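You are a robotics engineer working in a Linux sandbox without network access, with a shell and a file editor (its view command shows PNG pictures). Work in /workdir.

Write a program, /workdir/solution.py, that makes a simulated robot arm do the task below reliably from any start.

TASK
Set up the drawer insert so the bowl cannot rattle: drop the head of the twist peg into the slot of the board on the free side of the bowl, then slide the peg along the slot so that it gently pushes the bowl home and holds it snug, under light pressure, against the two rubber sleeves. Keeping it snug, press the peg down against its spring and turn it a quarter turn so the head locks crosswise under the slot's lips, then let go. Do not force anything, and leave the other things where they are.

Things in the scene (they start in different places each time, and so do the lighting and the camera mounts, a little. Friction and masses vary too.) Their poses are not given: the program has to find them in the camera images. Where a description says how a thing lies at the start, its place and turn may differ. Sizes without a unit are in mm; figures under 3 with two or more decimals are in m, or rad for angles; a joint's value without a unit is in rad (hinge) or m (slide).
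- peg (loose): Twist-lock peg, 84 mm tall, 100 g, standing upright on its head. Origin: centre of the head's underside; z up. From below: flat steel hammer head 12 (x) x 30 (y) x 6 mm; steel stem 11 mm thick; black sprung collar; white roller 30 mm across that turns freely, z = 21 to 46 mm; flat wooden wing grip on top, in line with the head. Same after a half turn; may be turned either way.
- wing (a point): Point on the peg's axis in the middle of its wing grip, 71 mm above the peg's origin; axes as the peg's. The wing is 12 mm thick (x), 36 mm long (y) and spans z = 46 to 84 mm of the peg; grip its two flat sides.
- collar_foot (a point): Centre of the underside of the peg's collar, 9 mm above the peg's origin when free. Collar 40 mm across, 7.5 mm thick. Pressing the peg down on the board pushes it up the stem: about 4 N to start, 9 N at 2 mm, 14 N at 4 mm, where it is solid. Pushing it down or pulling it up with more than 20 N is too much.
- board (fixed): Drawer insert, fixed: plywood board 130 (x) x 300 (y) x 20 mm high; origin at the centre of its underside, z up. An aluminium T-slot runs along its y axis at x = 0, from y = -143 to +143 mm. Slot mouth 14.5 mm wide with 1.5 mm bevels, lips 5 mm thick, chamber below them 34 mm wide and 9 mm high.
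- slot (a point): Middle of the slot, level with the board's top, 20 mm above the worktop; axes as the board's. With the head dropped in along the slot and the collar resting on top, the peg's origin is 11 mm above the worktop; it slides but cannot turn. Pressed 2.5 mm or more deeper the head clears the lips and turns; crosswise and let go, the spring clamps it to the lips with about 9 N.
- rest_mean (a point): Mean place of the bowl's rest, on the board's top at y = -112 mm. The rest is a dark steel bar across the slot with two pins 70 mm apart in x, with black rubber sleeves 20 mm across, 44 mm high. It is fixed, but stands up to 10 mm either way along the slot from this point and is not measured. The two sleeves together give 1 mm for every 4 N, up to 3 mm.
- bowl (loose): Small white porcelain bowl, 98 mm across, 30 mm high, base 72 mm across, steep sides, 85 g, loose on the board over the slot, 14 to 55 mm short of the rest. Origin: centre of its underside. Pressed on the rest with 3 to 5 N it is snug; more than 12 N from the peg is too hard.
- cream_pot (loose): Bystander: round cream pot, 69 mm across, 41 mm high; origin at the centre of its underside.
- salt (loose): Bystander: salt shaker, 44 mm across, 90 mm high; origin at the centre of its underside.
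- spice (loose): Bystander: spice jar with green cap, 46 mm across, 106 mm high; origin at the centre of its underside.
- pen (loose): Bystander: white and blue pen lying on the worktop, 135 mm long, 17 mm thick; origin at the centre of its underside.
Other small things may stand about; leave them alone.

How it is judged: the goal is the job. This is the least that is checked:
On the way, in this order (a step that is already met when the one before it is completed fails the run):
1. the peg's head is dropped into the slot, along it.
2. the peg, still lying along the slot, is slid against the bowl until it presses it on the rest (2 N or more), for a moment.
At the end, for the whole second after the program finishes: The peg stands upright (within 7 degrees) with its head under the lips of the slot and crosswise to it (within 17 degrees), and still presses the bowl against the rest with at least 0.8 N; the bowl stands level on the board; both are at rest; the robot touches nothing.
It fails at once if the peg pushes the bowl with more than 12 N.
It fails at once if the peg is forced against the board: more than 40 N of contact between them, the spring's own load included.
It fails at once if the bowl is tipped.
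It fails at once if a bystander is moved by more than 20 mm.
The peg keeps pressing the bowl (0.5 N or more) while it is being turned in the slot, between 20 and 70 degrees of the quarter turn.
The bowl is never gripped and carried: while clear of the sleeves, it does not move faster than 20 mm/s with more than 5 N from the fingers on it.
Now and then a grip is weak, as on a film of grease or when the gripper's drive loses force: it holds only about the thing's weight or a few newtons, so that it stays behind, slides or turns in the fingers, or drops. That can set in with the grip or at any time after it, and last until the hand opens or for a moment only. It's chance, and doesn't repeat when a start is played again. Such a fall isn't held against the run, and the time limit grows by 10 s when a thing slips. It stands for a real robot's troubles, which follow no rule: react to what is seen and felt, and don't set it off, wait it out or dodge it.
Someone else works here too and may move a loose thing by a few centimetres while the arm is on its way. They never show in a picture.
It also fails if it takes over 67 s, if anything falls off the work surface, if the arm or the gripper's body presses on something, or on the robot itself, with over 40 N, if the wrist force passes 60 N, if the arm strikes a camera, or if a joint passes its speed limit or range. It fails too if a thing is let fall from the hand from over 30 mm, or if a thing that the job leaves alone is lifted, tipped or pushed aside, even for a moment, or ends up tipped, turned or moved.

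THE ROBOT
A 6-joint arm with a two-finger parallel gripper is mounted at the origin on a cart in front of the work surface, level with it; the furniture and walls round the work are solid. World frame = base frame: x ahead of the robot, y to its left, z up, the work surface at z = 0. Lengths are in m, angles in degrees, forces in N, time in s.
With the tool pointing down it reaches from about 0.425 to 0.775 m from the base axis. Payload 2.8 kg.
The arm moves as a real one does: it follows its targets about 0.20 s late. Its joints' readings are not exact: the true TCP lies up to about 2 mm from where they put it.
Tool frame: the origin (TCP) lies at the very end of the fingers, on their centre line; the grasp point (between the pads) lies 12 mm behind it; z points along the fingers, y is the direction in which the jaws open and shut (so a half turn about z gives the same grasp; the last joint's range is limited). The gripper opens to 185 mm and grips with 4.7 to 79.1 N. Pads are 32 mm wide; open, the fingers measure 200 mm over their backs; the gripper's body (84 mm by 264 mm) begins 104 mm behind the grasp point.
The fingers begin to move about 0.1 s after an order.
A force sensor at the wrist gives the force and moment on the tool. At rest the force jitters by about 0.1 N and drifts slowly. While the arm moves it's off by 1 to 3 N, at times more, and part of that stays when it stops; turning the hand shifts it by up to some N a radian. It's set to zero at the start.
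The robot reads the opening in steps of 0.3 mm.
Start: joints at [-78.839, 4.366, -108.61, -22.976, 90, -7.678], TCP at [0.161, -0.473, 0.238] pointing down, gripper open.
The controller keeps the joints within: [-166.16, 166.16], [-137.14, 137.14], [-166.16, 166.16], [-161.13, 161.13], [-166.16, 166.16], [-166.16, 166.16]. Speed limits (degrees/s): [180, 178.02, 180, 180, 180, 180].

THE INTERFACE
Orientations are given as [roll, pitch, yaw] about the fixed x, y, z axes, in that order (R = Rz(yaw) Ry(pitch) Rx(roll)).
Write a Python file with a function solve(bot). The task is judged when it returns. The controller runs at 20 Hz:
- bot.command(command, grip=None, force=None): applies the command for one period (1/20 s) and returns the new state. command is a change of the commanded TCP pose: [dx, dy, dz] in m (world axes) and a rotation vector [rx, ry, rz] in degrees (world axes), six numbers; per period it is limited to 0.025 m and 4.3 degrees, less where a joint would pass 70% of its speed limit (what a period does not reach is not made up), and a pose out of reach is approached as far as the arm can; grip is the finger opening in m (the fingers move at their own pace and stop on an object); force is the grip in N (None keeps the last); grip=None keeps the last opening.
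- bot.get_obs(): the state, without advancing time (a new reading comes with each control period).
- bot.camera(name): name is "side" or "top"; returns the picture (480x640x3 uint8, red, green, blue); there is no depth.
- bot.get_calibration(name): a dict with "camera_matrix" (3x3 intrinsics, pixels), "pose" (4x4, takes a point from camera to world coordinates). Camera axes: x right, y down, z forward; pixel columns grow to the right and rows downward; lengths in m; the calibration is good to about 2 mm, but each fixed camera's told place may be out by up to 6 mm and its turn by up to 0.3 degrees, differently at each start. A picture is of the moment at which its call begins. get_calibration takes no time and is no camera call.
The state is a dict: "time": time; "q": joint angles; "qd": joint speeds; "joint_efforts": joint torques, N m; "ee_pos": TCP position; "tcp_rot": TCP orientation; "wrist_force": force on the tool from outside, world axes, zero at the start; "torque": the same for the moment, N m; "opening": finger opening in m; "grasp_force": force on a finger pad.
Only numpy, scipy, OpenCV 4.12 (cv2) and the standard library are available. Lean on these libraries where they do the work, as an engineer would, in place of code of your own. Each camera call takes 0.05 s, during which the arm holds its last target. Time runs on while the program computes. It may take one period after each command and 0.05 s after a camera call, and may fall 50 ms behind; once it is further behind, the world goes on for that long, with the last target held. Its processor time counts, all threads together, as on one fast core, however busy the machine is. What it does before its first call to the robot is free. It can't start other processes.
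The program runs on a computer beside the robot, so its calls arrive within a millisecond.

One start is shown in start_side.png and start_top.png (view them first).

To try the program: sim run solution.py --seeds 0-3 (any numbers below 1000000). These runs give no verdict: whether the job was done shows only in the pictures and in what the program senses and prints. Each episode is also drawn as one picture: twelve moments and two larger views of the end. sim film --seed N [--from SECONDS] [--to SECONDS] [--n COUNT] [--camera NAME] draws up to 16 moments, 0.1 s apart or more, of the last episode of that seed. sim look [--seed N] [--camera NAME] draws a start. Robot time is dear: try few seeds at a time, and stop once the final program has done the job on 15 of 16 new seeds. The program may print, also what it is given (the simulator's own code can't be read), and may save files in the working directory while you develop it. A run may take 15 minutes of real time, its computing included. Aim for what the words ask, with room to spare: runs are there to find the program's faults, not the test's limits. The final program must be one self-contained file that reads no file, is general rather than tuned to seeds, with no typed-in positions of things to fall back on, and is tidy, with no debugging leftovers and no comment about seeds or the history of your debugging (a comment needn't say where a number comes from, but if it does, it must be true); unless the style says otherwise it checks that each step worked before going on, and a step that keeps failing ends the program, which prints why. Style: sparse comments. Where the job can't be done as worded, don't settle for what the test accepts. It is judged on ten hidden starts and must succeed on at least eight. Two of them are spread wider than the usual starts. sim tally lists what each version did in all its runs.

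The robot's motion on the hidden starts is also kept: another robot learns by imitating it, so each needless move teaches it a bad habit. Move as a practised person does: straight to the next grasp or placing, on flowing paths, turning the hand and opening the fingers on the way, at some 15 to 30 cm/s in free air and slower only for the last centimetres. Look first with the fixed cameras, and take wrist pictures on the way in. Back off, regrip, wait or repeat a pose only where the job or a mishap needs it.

View /workdir/start_side.png

View /workdir/start_top.png

```bash
cd /workdir; ls -la; sim --help; nproc; python3 -c "import cv2,scipy,sys;print(cv2.__version__,scipy.__version__,sys.version)"
```

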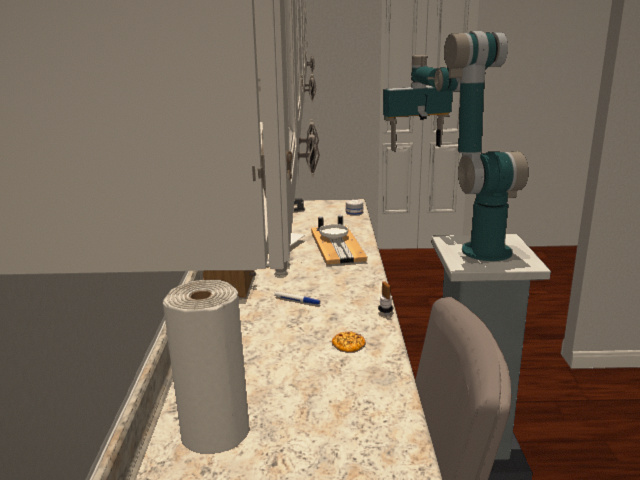

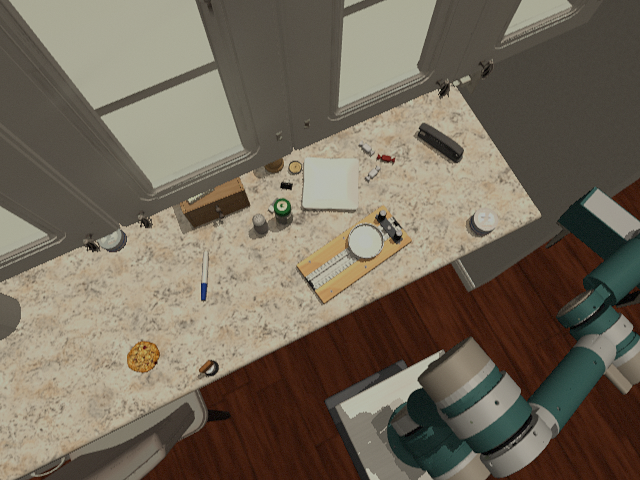

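```text
total 928
drwxr-xr-x  3 agent agent   4096 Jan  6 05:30 .
drwxr-xr-x 23 root  root    4096 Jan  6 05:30 ..
drwxr-xr-x  2 agent agent   4096 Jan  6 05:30 pics
-rw-r--r--  1 agent agent 430266 Jan  1  1970 start_side.png
-rw-r--r--  1 agent agent 502562 Jan  1  1970 start_top.png
usage: sim [-h] {run,look,film,tally} ...

positional arguments:
  {run,look,film,tally}

options:
  -h, --help            show this help message and exit
4
4.12.0 1.16.1 3.13.15 (main, Aug  5 2026, 12:25:43) [GCC 15.3.0]
```

```bash
cd /workdir; ls pics; for c in run look film tally; do sim $c --help; done; sim tally; time sim look --seed 1
```

```text
usage: sim run [-h] [--seeds SEEDS] [--film] program

positional arguments:
  program

options:
  -h, --help     show this help message and exit
  --seeds SEEDS
  --film
usage: sim look [-h] [--seed SEED] [--camera CAMERA]

options:
  -h, --help       show this help message and exit
  --seed SEED
  --camera CAMERA
usage: sim film [-h] [--seed SEED] [--from START] [--to STOP] [--n N]
                [--camera CAMERA]

options:
  -h, --help       show this help message and exit
  --seed SEED
  --from START
  --to STOP
  --n N
  --camera CAMERA
usage: sim tally [-h] [program]

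positional arguments:
  program

options:
  -h, --help  show this help message and exit
no runs yet
picture: /workdir/pics/look_1.png

real	0m4.850s
user	0m0.025s
sys	0m0.007s
```

View /workdir/pics/look_1.png

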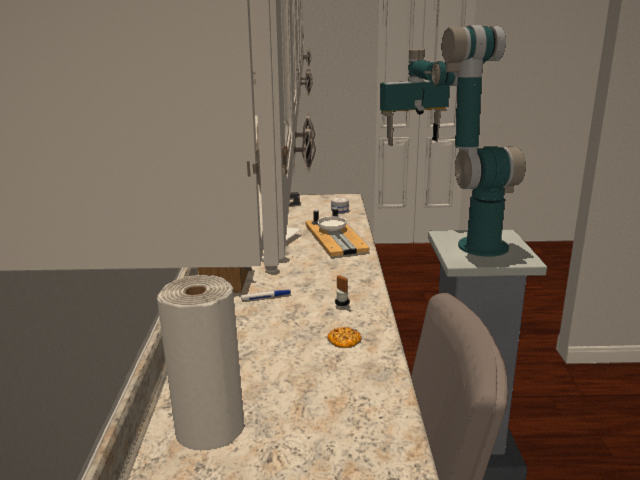

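```bash
cd /workdir; mkdir -p data; cat > cap.py <<'E'
import numpy as np, cv2, os, pickle
def solve(bot):
    n=len([f for f in os.listdir('data') if f.endswith('.pkl')])
    d={}
    for c in ('top','side'):
        d[c]=bot.camera(c); d[c+'2']=bot.camera(c); d[c+'_cal']=bot.get_calibration(c)
    d['obs']=bot.get_obs()
    import time
    pickle.dump(d,open('data/s_%d.pkl'%time.time_ns(),'wb'))
    np.set_printoptions(precision=4,suppress=True)
    print(d['top_cal'],d['side_cal'],d['obs'])
E
time sim run cap.py --seeds 0-1; ls data pics
```

```text
seed 0: ran (1.5 s)
  peaks (forces smoothed over 0.04 s; joint_speed as a share of its limit): {'wrist_N': 0.02, 'joint_speed': 0.0}
  printed:
    {'camera_matrix': array([[505.8113,   0.    , 322.4476],
           [  0.    , 505.8113, 235.0114],
           [  0.    ,   0.    ,   1.    ]]), 'pose': array([[-0.4577, -0.8478,  0.2679,  0.1922],
           [-0.8891,  0.4357, -0.1402,  0.2035],
           [ 0.0021, -0.3024, -0.9532,  1.3253],
           [ 0.    ,  0.    ,  0.    ,  1.    ]])} {'camera_matrix': array([[602.8102,   0.    , 320.4195],
           [  0.    , 602.8102, 229.6842],
           [  0.    ,   0.    ,   1.    ]]), 'pose': array([[-0.9999,  0.0155, -0.0051,  0.5358],
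           [ 0.0101,  0.3403, -0.9403,  1.7866],
           [-0.0128, -0.9402, -0.3404,  0.7199],
           [ 0.    ,  0.    ,  0.    ,  1.    ]])} {'time': 0.2, 'q': array([ -78.8399,    4.3981, -108.6594,  -22.9442,   89.9992,   -7.6772]), 'qd': array([ 0.0914,  0.0468, -0.0006, -0.0626,  0.1423,  0.1232]), 'joint_efforts': array([  0.0341, -20.5493,  18.1026,  -5.3878,   0.0011,  -0.0429]), 'ee_pos': array([ 0.1614, -0.4727,  0.2377]), 'tcp_rot': array([-179.9857,    0.1124,  -71.1627]), 'wrist_force': array([-0.1444, -0.0237, -0.1549]), 'torque': array([0.0035, 0.0133, 0.0014]), 'grasp_force': 0.0, 'opening': 0.184704}
seed 1: ran (1.5 s)
  peaks (forces smoothed over 0.04 s; joint_speed as a share of its limit): {'wrist_N': 0.02, 'joint_speed': 0.0}
  printed:
    {'camera_matrix': array([[505.8113,   0.    , 322.4476],
           [  0.    , 505.8113, 235.0114],
           [  0.    ,   0.    ,   1.    ]]), 'pose': array([[-0.5331, -0.8099,  0.2447,  0.1919],
           [-0.846 ,  0.513 , -0.1453,  0.1928],
           [-0.0079, -0.2844, -0.9587,  1.3209],
           [ 0.    ,  0.    ,  0.    ,  1.    ]])} {'camera_matrix': array([[602.8102,   0.    , 320.4195],
           [  0.    , 602.8102, 229.6842],
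           [  0.    ,   0.    ,   1.    ]]), 'pose': array([[-0.9998,  0.0147, -0.0167,  0.5534],
           [ 0.0208,  0.3522, -0.9357,  1.7916],
           [-0.0078, -0.9358, -0.3525,  0.7431],
           [ 0.    ,  0.    ,  0.    ,  1.    ]])} {'time': 0.2, 'q': array([ -78.8397,    4.3996, -108.6604,  -22.949 ,   90.0008,   -7.6781]), 'qd': array([-0.0838, -0.064 ,  0.0478,  0.054 ,  0.0195, -0.008 ]), 'joint_efforts': array([ -0.028 , -20.5355,  18.0891,  -5.3807,   0.0259,  -0.0208]), 'ee_pos': array([ 0.1614, -0.4727,  0.2377]), 'tcp_rot': array([-179.9844,    0.1099,  -71.1616]), 'wrist_force': array([-0.0449, -0.0467, -0.1088]), 'torque': array([0.0058, 0.0014, 0.0004]), 'grasp_force': 0.0, 'opening': 0.184704}
2 run
data:
s_1799213487490477946.pkl
s_1799213488587040701.pkl

pics:
look_1.png

real	0m5.817s
user	0m0.031s
sys	0m0.000s
```

```bash
cd /workdir; sed -i '/print(/d' cap.py; sim run cap.py --seeds 2-15 | grep -c ran; cd data; i=0; for f in $(ls s_*.pkl); do mv $f d$i.pkl; i=$((i+1)); done; cd ..; cat > mont.py <<'E'
import pickle,cv2,numpy as np
D=[pickle.load(open(f'data/d{i}.pkl','rb')) for i in range(16)]
for k in range(2):
  ims=[d['top'][80:440,60:560] for d in D[k*8:k*8+8]]
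  m=np.vstack([np.hstack(ims[i*3:i*3+3]+[np.zeros_like(ims[0])]*(3-len(ims[i*3:i*3+3]))) for i in range(3)])
  cv2.imwrite(f'pics/m{k}.png',m[...,::-1])
ims=[d['side'][170:400,180:440] for d in D]
cv2.imwrite('pics/ms.png',cv2.resize(np.vstack([np.hstack(ims[i*4:i*4+4]) for i in range(4)]),None,fx=1.5,fy=1.5)[...,::-1])
print(np.abs(D[0]['top'].astype(int)-D[0]['top2']).mean())
E
python3 mont.py
```

View /workdir/pics/m0.png

View /workdir/pics/m1.png

View /workdir/pics/ms.png

```text
14
1.490773654513889
```

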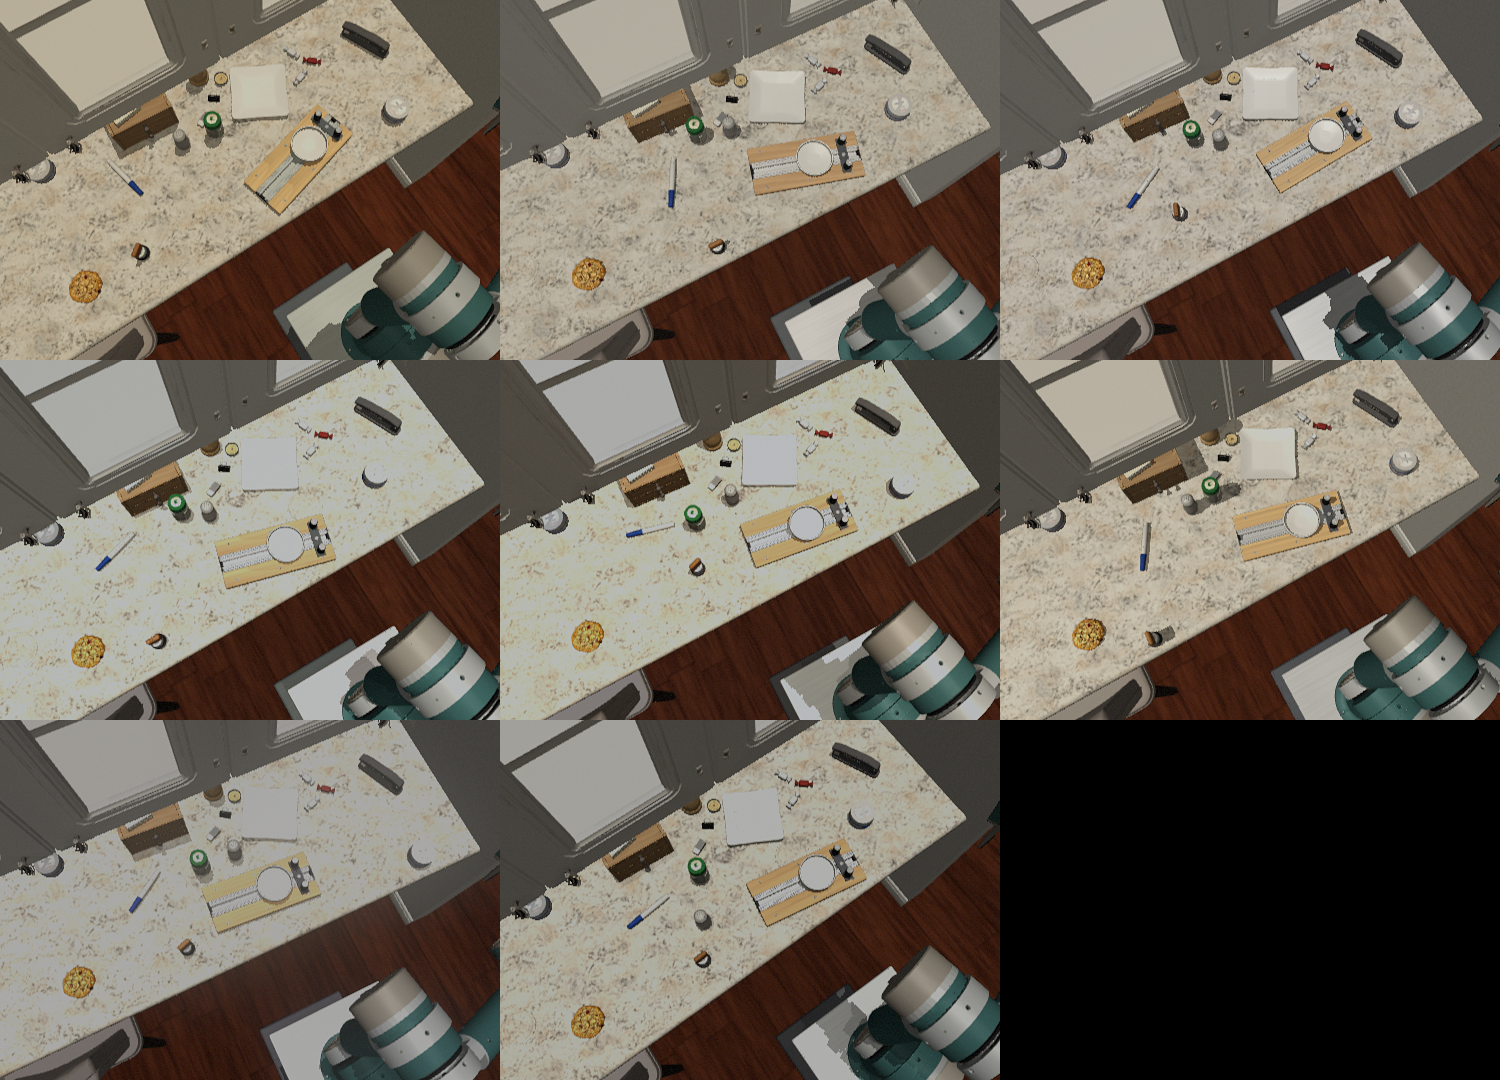

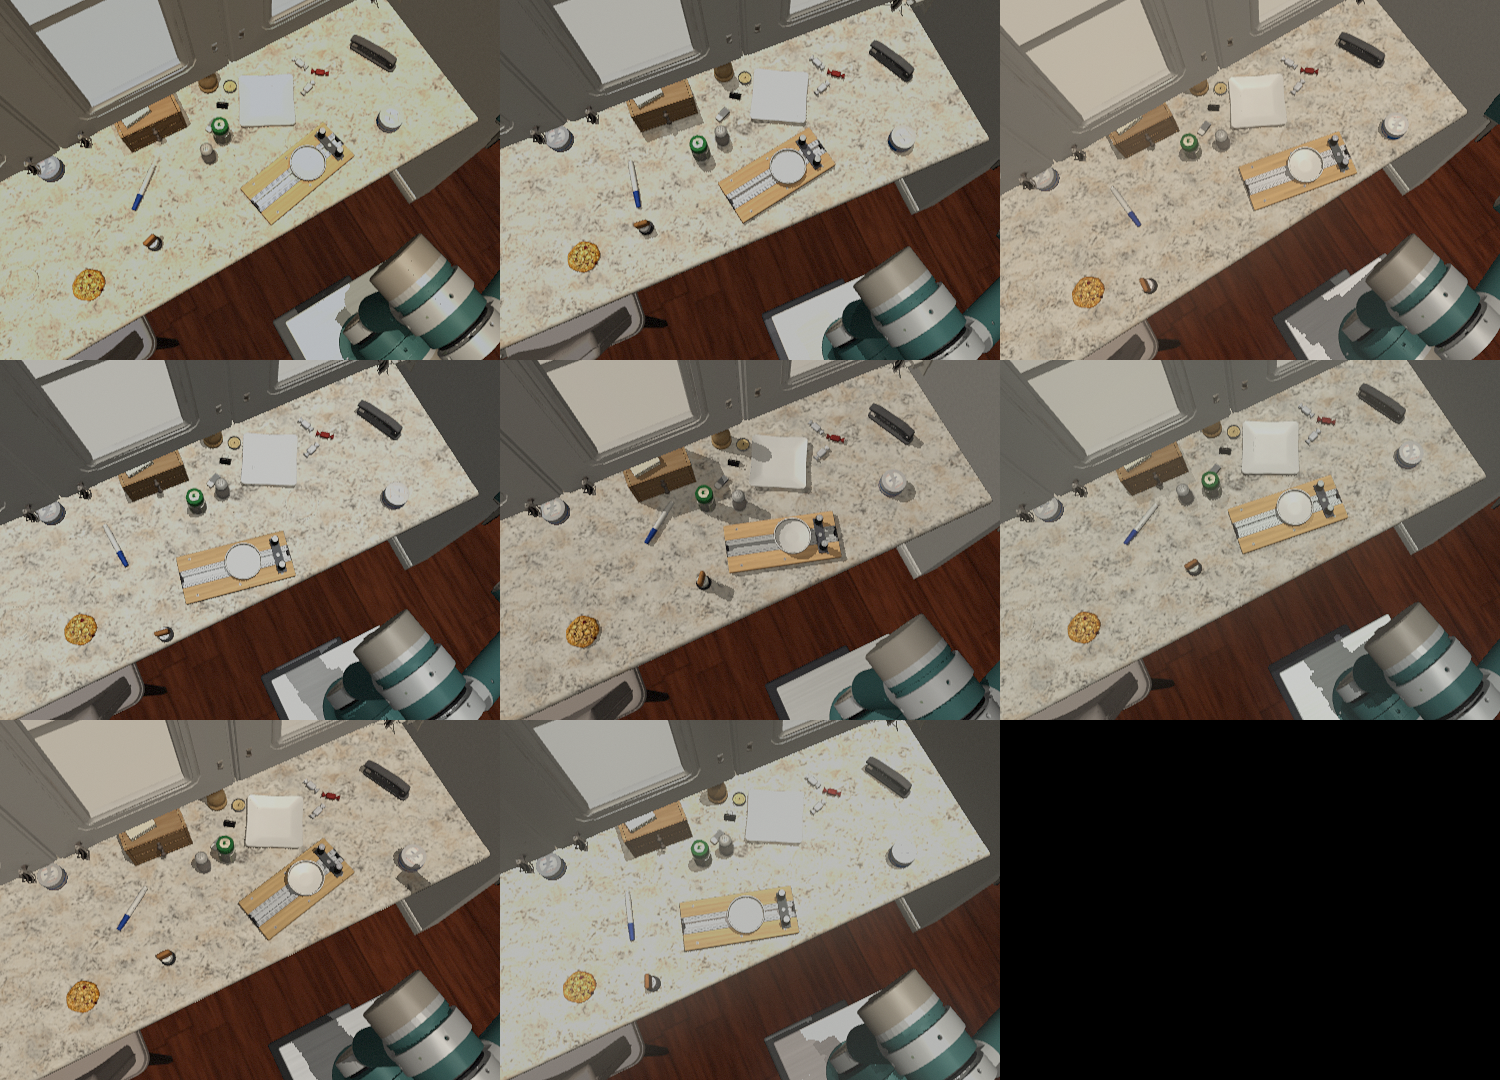

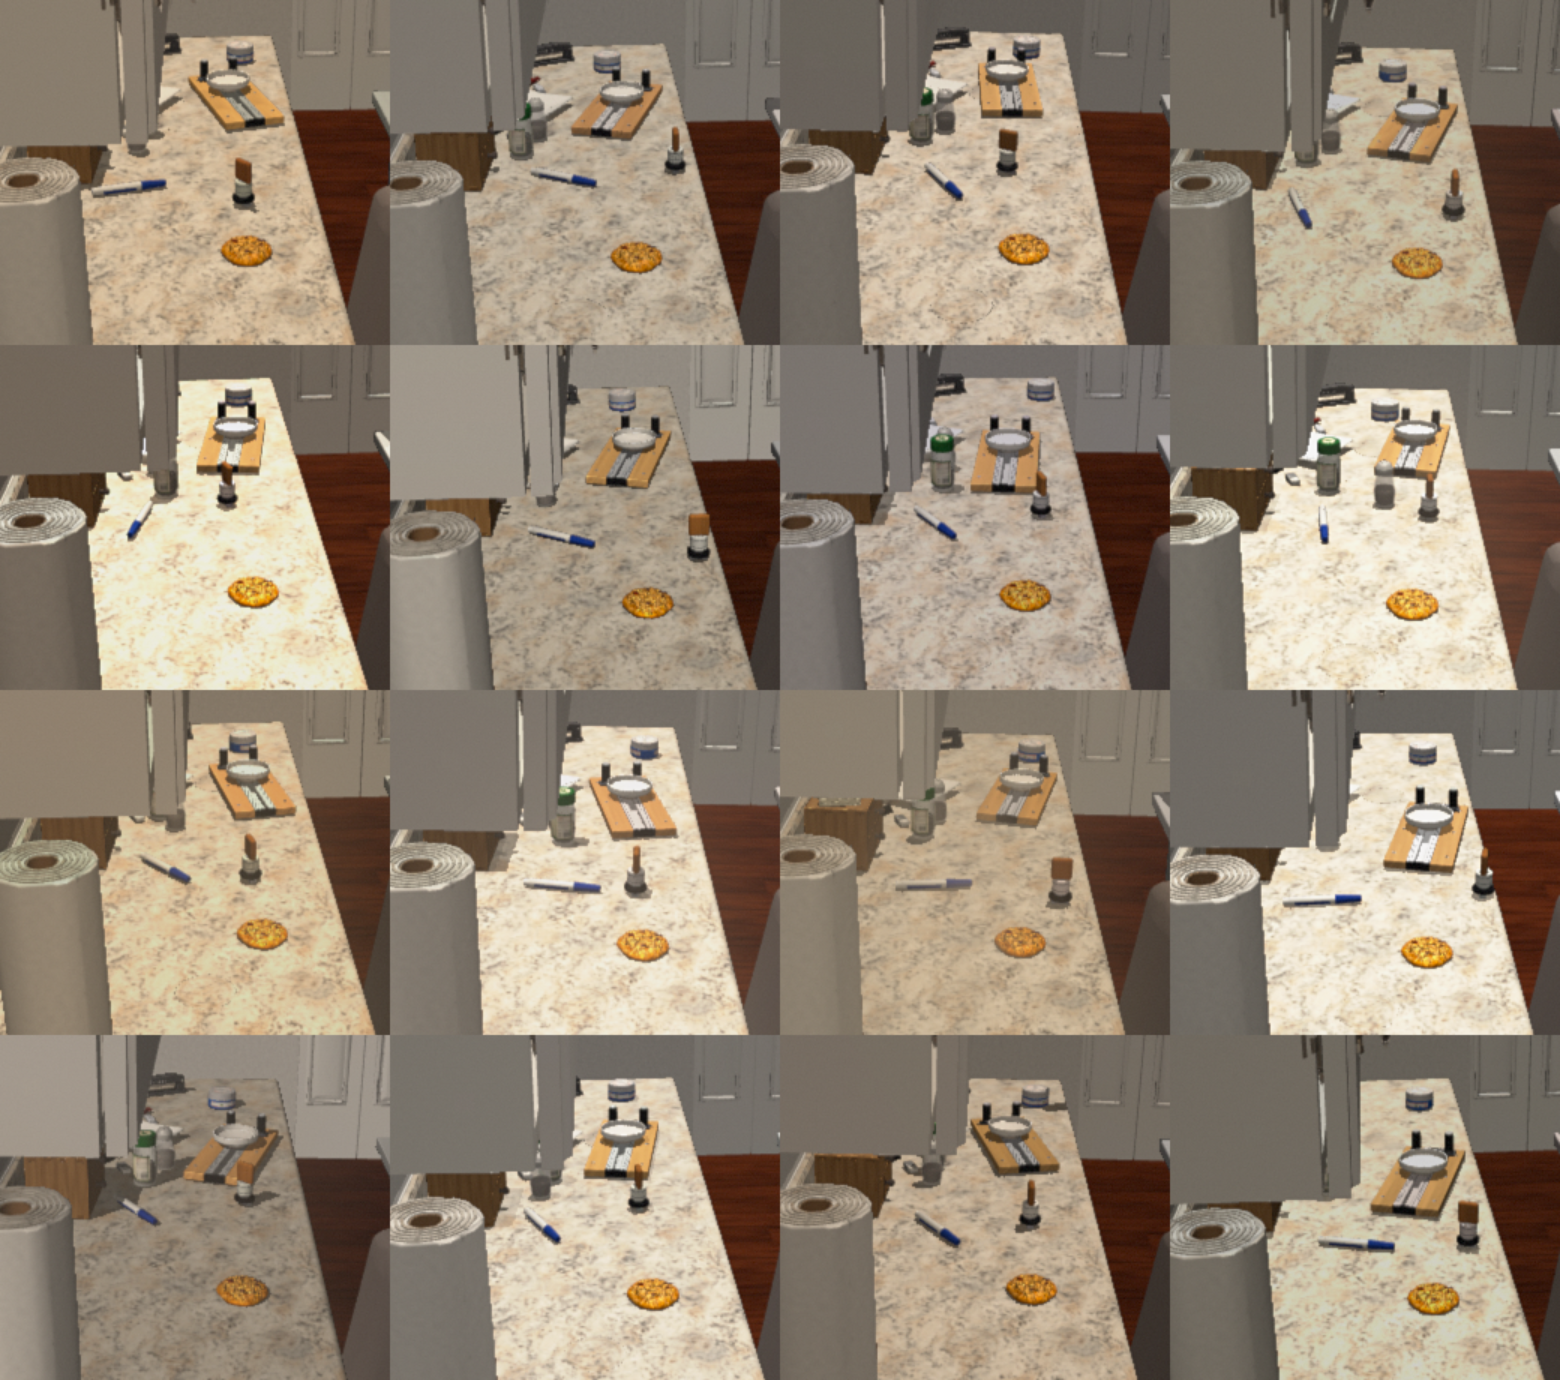

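```bash
cd /workdir; cat > rect.py <<'E'
import pickle,cv2,numpy as np
D=[pickle.load(open(f'data/d{i}.pkl','rb')) for i in range(16)]
def proj(cal,P):
    T=cal['pose'];c=(P-T[:3,3])@T[:3,:3];u=c@cal['camera_matrix'].T;return u[...,:2]/u[...,2:]
def rect(d,z,res=0.001,c='top'):
    X,Y=np.meshgrid(np.arange(1.0,0.25,-res),np.arange(0.8,-0.6,-res),indexing='ij')
    uv=proj(d[c+'_cal'],np.stack([X,Y,X*0+z],-1)).astype(np.float32)
    return cv2.remap(d[c],uv[...,0],uv[...,1],cv2.INTER_CUBIC)
if __name__=='__main__':
    im=np.vstack([rect(D[0],0.0),rect(D[12],0.0)]).copy()
    for x in np.arange(0.3,1,0.1): cv2.putText(im,'%.1f'%x,(0,int((1-x)*1000)),0,0.5,(255,0,0));cv2.line(im,(0,int((1-x)*1000)),(40,int((1-x)*1000)),(255,0,0))
    for y in np.arange(-.5,.8,0.1): cv2.putText(im,'|%.1f'%y,(int((.8-y)*1000),740),0,0.5,(255,0,0))
    cv2.imwrite('pics/r.png',im[...,::-1])
    a=cv2.resize(D[0]['top'][170:360,180:430],None,fx=6,fy=6,interpolation=cv2.INTER_NEAREST)
    cv2.imwrite('pics/z.png',a[...,::-1])
    a=cv2.resize(D[0]['side'][200:320,290:390],None,fx=8,fy=8,interpolation=cv2.INTER_NEAREST)
    b=cv2.resize(D[5]['side'][210:330,300:400],None,fx=8,fy=8,interpolation=cv2.INTER_NEAREST)
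    cv2.imwrite('pics/z2.png',np.hstack([a,b])[...,::-1])
E
python3 rect.py
```

View /workdir/pics/r.png

View /workdir/pics/z.png

View /workdir/pics/z2.png

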